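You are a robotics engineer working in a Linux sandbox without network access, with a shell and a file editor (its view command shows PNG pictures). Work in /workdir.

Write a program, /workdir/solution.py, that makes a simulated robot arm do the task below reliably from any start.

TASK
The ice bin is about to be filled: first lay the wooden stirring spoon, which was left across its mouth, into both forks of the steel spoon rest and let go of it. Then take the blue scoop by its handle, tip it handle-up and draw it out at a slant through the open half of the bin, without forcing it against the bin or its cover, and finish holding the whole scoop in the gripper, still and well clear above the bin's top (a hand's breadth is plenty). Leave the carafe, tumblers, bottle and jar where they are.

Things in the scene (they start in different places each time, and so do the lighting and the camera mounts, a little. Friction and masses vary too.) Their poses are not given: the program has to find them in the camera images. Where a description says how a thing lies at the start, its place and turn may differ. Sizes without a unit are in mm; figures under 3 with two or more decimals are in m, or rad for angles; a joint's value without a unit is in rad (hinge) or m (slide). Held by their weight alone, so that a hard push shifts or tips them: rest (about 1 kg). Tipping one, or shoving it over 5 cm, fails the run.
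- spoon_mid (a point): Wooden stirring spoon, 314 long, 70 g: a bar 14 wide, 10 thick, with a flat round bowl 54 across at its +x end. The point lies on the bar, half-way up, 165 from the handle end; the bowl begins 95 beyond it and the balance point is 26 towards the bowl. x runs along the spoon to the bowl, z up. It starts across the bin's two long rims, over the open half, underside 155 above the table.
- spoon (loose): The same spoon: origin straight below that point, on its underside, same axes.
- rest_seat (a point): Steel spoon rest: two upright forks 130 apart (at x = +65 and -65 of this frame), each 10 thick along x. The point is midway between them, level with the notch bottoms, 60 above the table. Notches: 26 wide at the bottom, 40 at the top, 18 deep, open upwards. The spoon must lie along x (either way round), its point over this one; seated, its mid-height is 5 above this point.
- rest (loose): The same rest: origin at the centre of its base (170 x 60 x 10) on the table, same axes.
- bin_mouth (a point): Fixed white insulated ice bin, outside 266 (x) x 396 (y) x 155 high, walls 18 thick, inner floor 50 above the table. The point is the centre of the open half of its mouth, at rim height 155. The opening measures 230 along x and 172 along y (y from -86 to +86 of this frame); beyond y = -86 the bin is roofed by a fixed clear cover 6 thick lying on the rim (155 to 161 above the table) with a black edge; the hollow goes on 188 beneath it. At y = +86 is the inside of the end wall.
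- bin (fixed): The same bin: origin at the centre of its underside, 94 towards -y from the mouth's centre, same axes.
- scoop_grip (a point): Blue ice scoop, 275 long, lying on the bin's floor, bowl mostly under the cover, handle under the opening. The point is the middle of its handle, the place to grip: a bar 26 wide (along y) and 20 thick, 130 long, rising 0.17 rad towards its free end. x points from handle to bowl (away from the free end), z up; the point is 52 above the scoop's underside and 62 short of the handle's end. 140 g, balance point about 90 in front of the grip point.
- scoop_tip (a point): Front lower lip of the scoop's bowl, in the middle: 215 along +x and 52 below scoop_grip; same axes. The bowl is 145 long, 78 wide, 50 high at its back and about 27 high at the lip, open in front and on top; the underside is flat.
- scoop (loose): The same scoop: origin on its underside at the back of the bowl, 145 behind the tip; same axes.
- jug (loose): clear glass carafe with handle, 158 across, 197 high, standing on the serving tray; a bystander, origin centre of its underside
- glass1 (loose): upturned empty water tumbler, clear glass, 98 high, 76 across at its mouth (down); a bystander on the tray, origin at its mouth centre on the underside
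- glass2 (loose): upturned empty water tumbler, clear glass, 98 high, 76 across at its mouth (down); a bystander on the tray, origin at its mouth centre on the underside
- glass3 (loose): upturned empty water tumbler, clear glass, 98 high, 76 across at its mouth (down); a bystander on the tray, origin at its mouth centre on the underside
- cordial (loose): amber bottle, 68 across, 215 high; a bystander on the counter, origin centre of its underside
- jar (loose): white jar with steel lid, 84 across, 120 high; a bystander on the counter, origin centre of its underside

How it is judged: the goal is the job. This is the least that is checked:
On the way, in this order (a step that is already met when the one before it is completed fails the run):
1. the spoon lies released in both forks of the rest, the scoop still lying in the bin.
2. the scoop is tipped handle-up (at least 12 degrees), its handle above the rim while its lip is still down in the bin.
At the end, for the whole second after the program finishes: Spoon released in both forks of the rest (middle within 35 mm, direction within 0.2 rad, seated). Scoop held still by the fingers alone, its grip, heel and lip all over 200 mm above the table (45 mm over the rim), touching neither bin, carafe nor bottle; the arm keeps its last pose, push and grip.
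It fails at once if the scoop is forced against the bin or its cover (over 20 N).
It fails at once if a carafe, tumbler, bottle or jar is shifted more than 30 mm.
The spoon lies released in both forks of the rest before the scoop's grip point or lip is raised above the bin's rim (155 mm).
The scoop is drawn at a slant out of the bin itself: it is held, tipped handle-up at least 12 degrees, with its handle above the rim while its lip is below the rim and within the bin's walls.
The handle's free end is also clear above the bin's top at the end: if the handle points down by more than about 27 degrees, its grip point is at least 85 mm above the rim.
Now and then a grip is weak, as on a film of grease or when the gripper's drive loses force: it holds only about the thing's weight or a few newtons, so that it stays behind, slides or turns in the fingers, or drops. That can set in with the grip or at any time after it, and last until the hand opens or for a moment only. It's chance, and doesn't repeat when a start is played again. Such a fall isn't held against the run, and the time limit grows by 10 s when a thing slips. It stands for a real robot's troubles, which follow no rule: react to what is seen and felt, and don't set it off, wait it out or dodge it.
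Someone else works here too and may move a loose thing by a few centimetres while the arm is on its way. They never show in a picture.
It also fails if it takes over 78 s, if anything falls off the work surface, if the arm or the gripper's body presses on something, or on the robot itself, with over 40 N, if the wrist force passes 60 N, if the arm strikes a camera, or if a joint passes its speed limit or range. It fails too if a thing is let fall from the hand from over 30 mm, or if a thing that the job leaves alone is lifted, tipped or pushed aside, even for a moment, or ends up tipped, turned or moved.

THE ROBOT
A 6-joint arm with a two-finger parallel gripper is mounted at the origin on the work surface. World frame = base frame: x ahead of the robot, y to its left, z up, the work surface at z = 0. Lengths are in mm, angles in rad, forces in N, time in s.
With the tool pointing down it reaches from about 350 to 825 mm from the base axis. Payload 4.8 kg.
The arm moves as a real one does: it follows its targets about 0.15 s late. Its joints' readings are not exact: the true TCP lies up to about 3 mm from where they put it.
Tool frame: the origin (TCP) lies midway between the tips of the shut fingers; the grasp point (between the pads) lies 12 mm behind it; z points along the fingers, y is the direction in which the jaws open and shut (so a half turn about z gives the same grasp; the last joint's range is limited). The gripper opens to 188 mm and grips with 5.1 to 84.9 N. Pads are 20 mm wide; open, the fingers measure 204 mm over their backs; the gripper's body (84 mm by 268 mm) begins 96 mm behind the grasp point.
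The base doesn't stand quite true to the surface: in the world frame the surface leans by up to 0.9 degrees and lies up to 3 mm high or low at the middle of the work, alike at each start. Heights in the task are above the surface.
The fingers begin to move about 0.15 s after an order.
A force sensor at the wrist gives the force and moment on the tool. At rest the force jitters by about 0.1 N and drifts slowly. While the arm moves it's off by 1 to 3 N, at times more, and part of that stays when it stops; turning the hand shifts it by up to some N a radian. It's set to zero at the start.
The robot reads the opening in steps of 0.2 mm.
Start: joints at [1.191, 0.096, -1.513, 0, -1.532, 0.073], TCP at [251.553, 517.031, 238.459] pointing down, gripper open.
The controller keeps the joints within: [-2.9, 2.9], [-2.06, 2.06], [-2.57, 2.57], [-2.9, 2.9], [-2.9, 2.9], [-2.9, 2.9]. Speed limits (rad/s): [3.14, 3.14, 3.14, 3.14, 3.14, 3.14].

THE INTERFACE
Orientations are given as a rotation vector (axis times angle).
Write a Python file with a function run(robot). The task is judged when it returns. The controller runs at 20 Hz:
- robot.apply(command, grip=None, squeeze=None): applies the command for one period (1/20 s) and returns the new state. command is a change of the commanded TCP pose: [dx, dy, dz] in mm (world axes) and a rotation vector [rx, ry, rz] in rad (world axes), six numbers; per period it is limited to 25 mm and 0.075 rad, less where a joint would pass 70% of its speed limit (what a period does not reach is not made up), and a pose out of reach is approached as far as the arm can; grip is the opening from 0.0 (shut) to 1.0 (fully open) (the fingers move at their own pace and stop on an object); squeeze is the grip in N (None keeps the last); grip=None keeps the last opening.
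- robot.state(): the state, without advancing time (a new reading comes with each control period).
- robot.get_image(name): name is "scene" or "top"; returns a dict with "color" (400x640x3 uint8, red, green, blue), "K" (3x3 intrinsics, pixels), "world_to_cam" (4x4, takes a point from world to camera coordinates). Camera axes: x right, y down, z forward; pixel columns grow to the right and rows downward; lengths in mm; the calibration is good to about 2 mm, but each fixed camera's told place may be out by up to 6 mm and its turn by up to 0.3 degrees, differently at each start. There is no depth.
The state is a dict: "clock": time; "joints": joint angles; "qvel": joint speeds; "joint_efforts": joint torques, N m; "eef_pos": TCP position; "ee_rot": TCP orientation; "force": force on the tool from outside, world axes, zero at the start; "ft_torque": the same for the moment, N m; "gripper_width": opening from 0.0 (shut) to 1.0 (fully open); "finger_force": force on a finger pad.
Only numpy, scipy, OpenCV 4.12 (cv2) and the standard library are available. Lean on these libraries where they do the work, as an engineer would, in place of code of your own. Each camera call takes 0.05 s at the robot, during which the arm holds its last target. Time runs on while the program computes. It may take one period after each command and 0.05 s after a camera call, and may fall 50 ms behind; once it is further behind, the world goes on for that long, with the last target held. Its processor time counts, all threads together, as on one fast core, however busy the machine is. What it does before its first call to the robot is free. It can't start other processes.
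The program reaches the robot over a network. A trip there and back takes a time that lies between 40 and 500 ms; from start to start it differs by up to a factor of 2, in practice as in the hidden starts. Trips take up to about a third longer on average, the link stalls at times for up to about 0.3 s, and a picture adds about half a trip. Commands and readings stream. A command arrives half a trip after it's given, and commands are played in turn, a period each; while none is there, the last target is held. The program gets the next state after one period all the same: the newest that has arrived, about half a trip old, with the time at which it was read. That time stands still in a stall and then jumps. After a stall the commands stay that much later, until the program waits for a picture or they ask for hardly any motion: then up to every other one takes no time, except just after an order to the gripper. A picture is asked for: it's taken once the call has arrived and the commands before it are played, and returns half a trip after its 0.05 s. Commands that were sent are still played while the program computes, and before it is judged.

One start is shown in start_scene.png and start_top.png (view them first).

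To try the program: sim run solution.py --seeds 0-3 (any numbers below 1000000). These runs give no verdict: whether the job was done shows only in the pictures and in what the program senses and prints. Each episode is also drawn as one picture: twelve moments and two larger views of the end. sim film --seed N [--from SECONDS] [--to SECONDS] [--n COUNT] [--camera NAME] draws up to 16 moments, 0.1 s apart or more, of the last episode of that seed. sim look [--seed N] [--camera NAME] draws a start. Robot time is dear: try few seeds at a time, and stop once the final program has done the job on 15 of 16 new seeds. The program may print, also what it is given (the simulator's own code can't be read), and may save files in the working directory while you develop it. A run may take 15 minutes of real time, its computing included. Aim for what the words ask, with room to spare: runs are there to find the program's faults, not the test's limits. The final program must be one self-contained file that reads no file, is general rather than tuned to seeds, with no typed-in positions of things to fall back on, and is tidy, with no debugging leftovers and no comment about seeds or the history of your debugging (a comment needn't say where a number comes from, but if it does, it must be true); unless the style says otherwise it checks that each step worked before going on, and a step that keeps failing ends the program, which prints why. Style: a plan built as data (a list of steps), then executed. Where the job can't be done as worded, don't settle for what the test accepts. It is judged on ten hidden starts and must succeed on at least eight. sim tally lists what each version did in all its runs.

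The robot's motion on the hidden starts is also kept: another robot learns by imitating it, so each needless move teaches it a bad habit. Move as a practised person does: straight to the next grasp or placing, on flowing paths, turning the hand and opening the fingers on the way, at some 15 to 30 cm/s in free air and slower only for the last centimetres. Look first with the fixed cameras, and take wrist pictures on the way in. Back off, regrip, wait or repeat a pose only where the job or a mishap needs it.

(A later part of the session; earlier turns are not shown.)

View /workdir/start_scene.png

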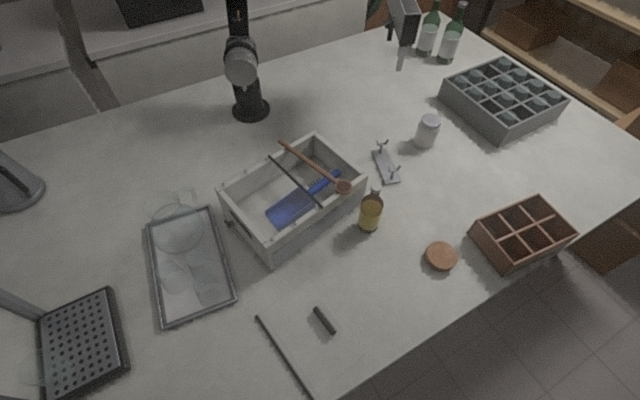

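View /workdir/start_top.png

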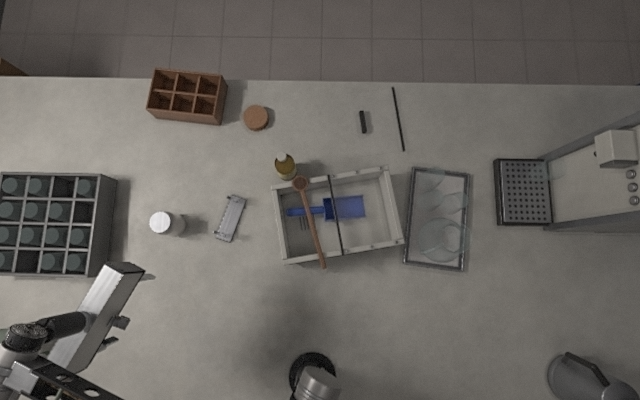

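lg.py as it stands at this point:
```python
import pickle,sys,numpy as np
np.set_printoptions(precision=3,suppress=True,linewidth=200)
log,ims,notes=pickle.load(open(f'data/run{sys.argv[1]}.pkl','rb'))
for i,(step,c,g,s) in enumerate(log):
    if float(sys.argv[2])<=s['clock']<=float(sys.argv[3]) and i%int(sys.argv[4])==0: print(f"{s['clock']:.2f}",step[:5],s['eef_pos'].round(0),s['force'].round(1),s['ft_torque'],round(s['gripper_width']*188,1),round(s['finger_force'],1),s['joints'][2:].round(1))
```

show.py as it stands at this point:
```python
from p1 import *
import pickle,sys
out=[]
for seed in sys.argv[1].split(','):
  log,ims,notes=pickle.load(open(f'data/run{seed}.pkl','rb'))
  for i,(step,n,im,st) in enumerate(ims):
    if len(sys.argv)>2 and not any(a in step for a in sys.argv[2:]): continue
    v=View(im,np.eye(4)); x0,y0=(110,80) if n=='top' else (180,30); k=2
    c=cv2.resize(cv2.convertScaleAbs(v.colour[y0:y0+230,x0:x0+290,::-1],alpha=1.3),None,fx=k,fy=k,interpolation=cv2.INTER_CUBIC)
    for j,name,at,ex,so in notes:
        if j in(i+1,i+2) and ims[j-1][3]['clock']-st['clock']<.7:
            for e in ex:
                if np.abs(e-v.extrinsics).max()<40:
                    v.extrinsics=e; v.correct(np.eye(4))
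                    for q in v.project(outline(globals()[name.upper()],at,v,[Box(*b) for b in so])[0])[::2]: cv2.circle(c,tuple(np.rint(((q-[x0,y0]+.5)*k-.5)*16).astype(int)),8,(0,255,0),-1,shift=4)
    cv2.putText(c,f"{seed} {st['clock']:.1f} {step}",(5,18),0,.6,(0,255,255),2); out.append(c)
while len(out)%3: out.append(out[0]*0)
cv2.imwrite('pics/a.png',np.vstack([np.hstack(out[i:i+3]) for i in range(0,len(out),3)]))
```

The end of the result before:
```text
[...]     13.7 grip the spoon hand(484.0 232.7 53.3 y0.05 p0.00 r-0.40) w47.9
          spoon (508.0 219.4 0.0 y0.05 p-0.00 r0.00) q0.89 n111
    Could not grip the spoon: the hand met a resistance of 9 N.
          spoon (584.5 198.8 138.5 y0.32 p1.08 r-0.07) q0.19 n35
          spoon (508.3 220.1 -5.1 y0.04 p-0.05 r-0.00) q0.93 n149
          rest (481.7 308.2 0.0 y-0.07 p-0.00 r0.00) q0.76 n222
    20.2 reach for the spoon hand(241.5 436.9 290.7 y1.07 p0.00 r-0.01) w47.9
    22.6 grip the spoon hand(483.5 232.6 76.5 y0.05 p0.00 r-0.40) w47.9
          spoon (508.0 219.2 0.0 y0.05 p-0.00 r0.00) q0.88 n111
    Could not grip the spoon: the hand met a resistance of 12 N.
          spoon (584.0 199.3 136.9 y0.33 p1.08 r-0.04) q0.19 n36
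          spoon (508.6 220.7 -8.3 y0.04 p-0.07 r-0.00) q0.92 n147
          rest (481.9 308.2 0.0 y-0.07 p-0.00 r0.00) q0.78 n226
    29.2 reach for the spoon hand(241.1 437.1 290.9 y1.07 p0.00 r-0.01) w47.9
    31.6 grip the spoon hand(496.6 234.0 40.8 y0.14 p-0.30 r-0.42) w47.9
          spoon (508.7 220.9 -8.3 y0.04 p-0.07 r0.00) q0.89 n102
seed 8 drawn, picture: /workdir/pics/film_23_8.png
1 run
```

```bash
cd /workdir; python3 lg.py 6 14 17.5 2; echo; python3 lg.py 8 14 16.5 1; python3 show.py 8 carry "grip the spoon"; python3 -c "
import cv2;cv2.imwrite('pics/a.png',cv2.imread('pics/a.png')[:1380])"
```

View /workdir/pics/a.png

```text
14.02 grip  [589.  -2.  96.] [-1.6  0.1 -0.6] [ 0.035  0.064 -0.025] 64.0 0.0 [-1.7 -0.  -1.3 -1.4]
14.11 grip  [589.  -2.  92.] [-2.3  0.5  0.2] [ 0.042  0.067 -0.03 ] 64.0 0.0 [-1.7 -0.  -1.3 -1.4]
14.22 grip  [589.  -2.  90.] [-1.6  0.4  0.3] [ 0.029  0.067 -0.025] 64.0 0.0 [-1.7 -0.  -1.3 -1.4]
14.32 grip  [589.  -2.  90.] [-1.6  0.6  0.1] [ 0.044  0.073 -0.017] 64.0 0.0 [-1.7 -0.  -1.3 -1.4]
14.42 grip  [589.  -2.  90.] [-1.6  0.6 -0. ] [ 0.032  0.066 -0.029] 55.7 0.0 [-1.7 -0.  -1.3 -1.4]
14.52 grip  [589.  -2.  90.] [-1.5  0.5  0.2] [ 0.036  0.061 -0.004] 33.8 0.0 [-1.7 -0.  -1.3 -1.4]
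14.59 grip  [589.  -2.  90.] [-1.4  0.6  0.3] [ 0.026  0.083 -0.012] 25.6 75.0 [-1.7 -0.  -1.3 -1.4]
14.59 grip  [589.  -2.  90.] [-1.4  0.6  0.3] [ 0.026  0.083 -0.012] 25.6 75.0 [-1.7 -0.  -1.3 -1.4]
14.59 grip  [589.  -2.  90.] [-1.4  0.6  0.3] [ 0.026  0.083 -0.012] 25.6 75.0 [-1.7 -0.  -1.3 -1.4]
14.91 draw  [589.  -2.  90.] [-1.4  0.6  0.5] [ 0.058  0.072 -0.026] 26.0 8.9 [-1.7 -0.  -1.3 -1.4]
15.49 draw  [589.  -2.  90.] [-1.3  0.5  0.5] [ 0.073  0.074 -0.026] 26.0 8.9 [-1.7 -0.  -1.3 -1.4]
15.60 draw  [589.  -2.  90.] [-1.3  0.6  0.4] [ 0.064  0.098 -0.021] 26.0 8.9 [-1.7 -0.  -1.3 -1.4]
15.71 draw  [589.  -2.  90.] [-1.4  0.6  0.6] [ 0.069  0.089 -0.029] 26.0 8.9 [-1.7 -0.  -1.3 -1.4]
15.81 draw  [589.  -2.  89.] [-1.2  0.7  0.9] [ 0.126  0.063 -0.044] 26.0 8.9 [-1.7 -0.  -1.3 -1.4]
15.90 draw  [589.  -2.  89.] [-1.2  0.8  0.6] [ 0.116  0.075 -0.02 ] 26.0 8.9 [-1.7 -0.  -1.3 -1.4]
16.00 draw  [589.  -2.  89.] [-1.2  0.8  1. ] [ 0.142  0.093 -0.022] 26.0 8.9 [-1.7 -0.  -1.3 -1.4]
16.09 draw  [589.  -3.  89.] [-1.5  1.1  1. ] [ 0.127  0.1   -0.035] 26.0 8.9 [-1.7 -0.  -1.3 -1.4]
16.20 draw  [589.  -3.  89.] [-1.5 -0.4 -0.1] [ 0.007  0.06  -0.046] 32.7 0.0 [-1.7 -0.  -1.3 -1.4]
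16.31 draw  [589.  -4.  90.] [-1.6 -0.  -0.2] [ 0.01   0.064 -0.023] 39.7 0.0 [-1.7 -0.  -1.3 -1.4]
16.40 draw  [589.  -4.  91.] [-1.3  0.1 -0.5] [ 0.046  0.09  -0.019] 26.0 5.1 [-1.7 -0.  -1.3 -1.4]
16.51 draw  [589.  -4.  91.] [-1.5  0.4 -0.9] [ 0.037  0.084 -0.019] 26.0 5.1 [-1.7 -0.  -1.3 -1.4]
16.60 draw  [589.  -4.  91.] [-1.3  0.  -1.5] [ 0.04   0.088 -0.02 ] 26.0 5.1 [-1.7 -0.  -1.3 -1.4]
16.71 draw  [588.  -4.  93.] [-0.8 -0.2 -1.7] [ 0.045 -0.007 -0.006] 26.0 5.1 [-1.7 -0.  -1.3 -1.4]
16.81 draw  [586.  -4.  99.] [-1.6  0.9 -2.7] [ 0.074  0.105 -0.041] 26.0 5.1 [-1.7 -0.  -1.3 -1.4]
16.90 draw  [587.  -4. 108.] [-1.   1.1 -0.1] [ 0.075  0.083 -0.027] 26.0 5.1 [-1.7 -0.  -1.3 -1.4]
17.01 draw  [588.  -4. 119.] [-2.5 -1.3 -1.6] [ 0.09   0.067 -0.023] 26.0 5.1 [-1.7 -0.  -1.3 -1.4]
17.05 draw  [589.  -4. 123.] [-2.1 -1.  -1.1] [ 0.087  0.039 -0.037] 26.0 5.1 [-1.7 -0.  -1.3 -1.4]

14.34 grip  [484. 233.  41.] [-1.8  5.6 -0.4] [ 0.545  0.031 -0.08 ] 47.9 0.0 [-1.7 -0.3 -1.4  0.8]
14.39 grip  [484. 233.  41.] [-1.8  5.6 -0.5] [ 0.556  0.037 -0.054] 47.9 0.0 [-1.7 -0.3 -1.4  0.8]
14.44 grip  [484. 233.  41.] [-1.8  5.6 -0.6] [ 0.527  0.012 -0.082] 47.9 0.0 [-1.7 -0.3 -1.4  0.8]
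14.47 grip  [484. 233.  41.] [-1.8  5.7 -0.5] [ 0.545  0.008 -0.054] 47.9 0.0 [-1.7 -0.3 -1.4  0.8]
14.53 grip  [484. 233.  41.] [-1.8  5.7 -0.5] [ 0.542  0.02  -0.05 ] 47.9 0.0 [-1.7 -0.3 -1.4  0.8]
14.59 grip  [484. 233.  40.] [-1.7  5.8 -0.2] [ 0.529  0.029 -0.067] 47.9 0.0 [-1.7 -0.3 -1.4  0.8]
14.64 grip  [484. 233.  40.] [-1.9  5.3 -0.3] [ 0.532 -0.001 -0.069] 47.9 0.0 [-1.7 -0.3 -1.4  0.8]
14.69 grip  [484. 233.  39.] [-1.8  5.3  0.2] [ 0.539  0.03  -0.059] 47.9 0.0 [-1.7 -0.3 -1.4  0.8]
14.74 grip  [484. 232.  37.] [-1.5  5.6 -0.2] [ 0.539  0.012 -0.072] 47.9 0.0 [-1.7 -0.3 -1.4  0.8]
14.75 grip  [484. 232.  36.] [-1.7  5.9 -0.6] [ 0.541  0.018 -0.057] 47.9 0.0 [-1.7 -0.3 -1.4  0.8]
14.84 grip  [484. 230.  30.] [-2.8  5.6 -1.4] [ 0.553  0.039 -0.054] 47.9 0.0 [-1.7 -0.3 -1.4  0.8]
14.89 grip  [484. 228.  27.] [-3.2  4.5 -2.5] [ 0.532  0.038 -0.062] 47.9 0.0 [-1.7 -0.3 -1.4  0.8]
14.94 grip  [484. 226.  23.] [-1.7  5.1 -0.8] [ 0.53   0.036 -0.078] 47.9 0.0 [-1.7 -0.3 -1.3  0.8]
14.97 grip  [484. 225.  22.] [-2.3  5.6 -0.3] [ 0.546  0.027 -0.059] 47.9 0.0 [-1.7 -0.3 -1.3  0.8]
15.03 grip  [484. 224.  19.] [-2.1  5.1  0.2] [ 0.535  0.017 -0.069] 47.9 0.0 [-1.7 -0.3 -1.3  0.8]
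15.07 grip  [485. 223.  17.] [-1.6  5.4 -0.3] [ 0.508  0.002 -0.059] 47.9 0.0 [-1.7 -0.3 -1.3  0.8]
15.13 grip  [485. 222.  14.] [-1.6  5.9 -0.6] [ 0.546  0.037 -0.041] 47.9 0.0 [-1.8 -0.3 -1.3  0.8]
15.19 grip  [485. 221.  12.] [-2.2  5.6 -1.1] [ 0.555  0.006 -0.059] 47.9 0.0 [-1.8 -0.3 -1.3  0.8]
15.22 grip  [485. 220.  11.] [-2.   5.8 -1. ] [ 0.53   0.027 -0.052] 47.9 0.0 [-1.8 -0.3 -1.3  0.8]
15.29 grip  [485. 220.  10.] [-2.4  6.6  8.7] [ 0.175  0.57  -0.294] 47.9 4.1 [-1.8 -0.3 -1.3  0.8]
15.34 grip  [485. 220.  10.] [-2.3  5.9 11.4] [-0.294 -0.056 -0.055] 47.9 5.9 [-1.8 -0.3 -1.3  0.8]
15.37 grip  [485. 220.  10.] [-1.7  6.  12.4] [-0.366 -0.082 -0.043] 47.9 6.6 [-1.8 -0.3 -1.3  0.8]
15.44 grip  [485. 220.  10.] [-2.9  7.5 15.8] [-0.045  0.145 -0.137] 47.9 8.1 [-1.8 -0.3 -1.3  0.8]
15.49 grip  [485. 220.  10.] [-2.6  7.6 16.3] [-0.15   0.102 -0.128] 47.9 8.4 [-1.8 -0.3 -1.3  0.8]
15.53 grip  [485. 220.  10.] [-2.6  8.1 16.2] [-0.037  0.099 -0.104] 47.9 8.3 [-1.8 -0.3 -1.3  0.8]
15.57 grip  [485. 220.  10.] [-2.7  7.6 14.2] [-0.065  0.118 -0.116] 47.9 7.4 [-1.8 -0.3 -1.3  0.8]
15.64 grip  [485. 220.  10.] [-2.5  6.1 10.8] [-0.087  0.09  -0.123] 47.9 5.6 [-1.8 -0.3 -1.3  0.8]
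15.69 grip  [485. 220.  10.] [-2.4  5.4  9.1] [-0.101  0.095 -0.132] 47.9 4.8 [-1.8 -0.3 -1.3  0.8]
15.74 grip  [485. 220.  10.] [-2.2  5.7  9.4] [-0.083  0.039 -0.087] 47.9 5.1 [-1.8 -0.3 -1.3  0.8]
15.78 grip  [485. 220.  10.] [-2.   5.5  8.9] [-0.051  0.01  -0.105] 47.9 4.8 [-1.8 -0.3 -1.3  0.8]
15.83 grip  [485. 220.  10.] [-2.   5.7  8.7] [-0.038 -0.006 -0.076] 47.9 4.6 [-1.8 -0.3 -1.3  0.8]
15.89 grip  [485. 220.  10.] [-1.9  5.8  8.5] [-0.001 -0.021 -0.074] 47.9 4.5 [-1.8 -0.3 -1.3  0.8]
15.94 grip  [485. 220.  10.] [-1.7  5.7  7.9] [ 0.031 -0.062 -0.074] 47.9 4.2 [-1.8 -0.3 -1.3  0.8]
15.98 grip  [485. 220.  10.] [-1.5  5.5  6.5] [ 0.11  -0.115 -0.056] 47.9 3.6 [-1.8 -0.3 -1.3  0.8]
16.02 grip  [485. 220.  10.] [-1.1  5.5  5. ] [ 0.181 -0.176 -0.032] 47.9 2.8 [-1.8 -0.3 -1.3  0.8]
16.09 grip  [485. 220.  10.] [-1.7  5.9 -1.1] [ 0.625 -0.065 -0.026] 47.9 0.1 [-1.8 -0.3 -1.3  0.8]
16.13 grip  [484. 219.  11.] [-2.4  4.7 -1.4] [ 0.507  0.052 -0.06 ] 47.9 0.0 [-1.8 -0.3 -1.3  0.8]
16.18 grip  [484. 219.  13.] [-2.1  5.3 -1.3] [ 0.538  0.034 -0.066] 47.9 0.0 [-1.8 -0.3 -1.3  0.8]
16.23 grip  [484. 220.  16.] [-1.6  4.9 -1.2] [ 0.606  0.001 -0.059] 47.9 0.0 [-1.7 -0.3 -1.3  0.8]
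16.27 grip  [485. 221.  19.] [-2.2  5.4 -0.9] [ 0.564  0.037 -0.074] 47.9 0.0 [-1.7 -0.3 -1.3  0.8]
16.33 grip  [486. 222.  25.] [-1.1  5.4 -0.2] [ 0.555 -0.004 -0.065] 47.9 0.0 [-1.7 -0.3 -1.4  0.8]
16.39 grip  [486. 224.  30.] [-1.5  4.6 -0.5] [ 0.486 -0.018 -0.038] 47.9 0.0 [-1.7 -0.3 -1.4  0.8]
16.43 grip  [486. 227.  34.] [-2.3  6.  -1.4] [ 0.577  0.01  -0.043] 47.9 0.0 [-1.7 -0.3 -1.4  0.8]
16.49 grip  [486. 230.  38.] [-2.5  6.8 -0.4] [ 0.574  0.015 -0.071] 47.9 0.0 [-1.7 -0.3 -1.4  0.8]
```

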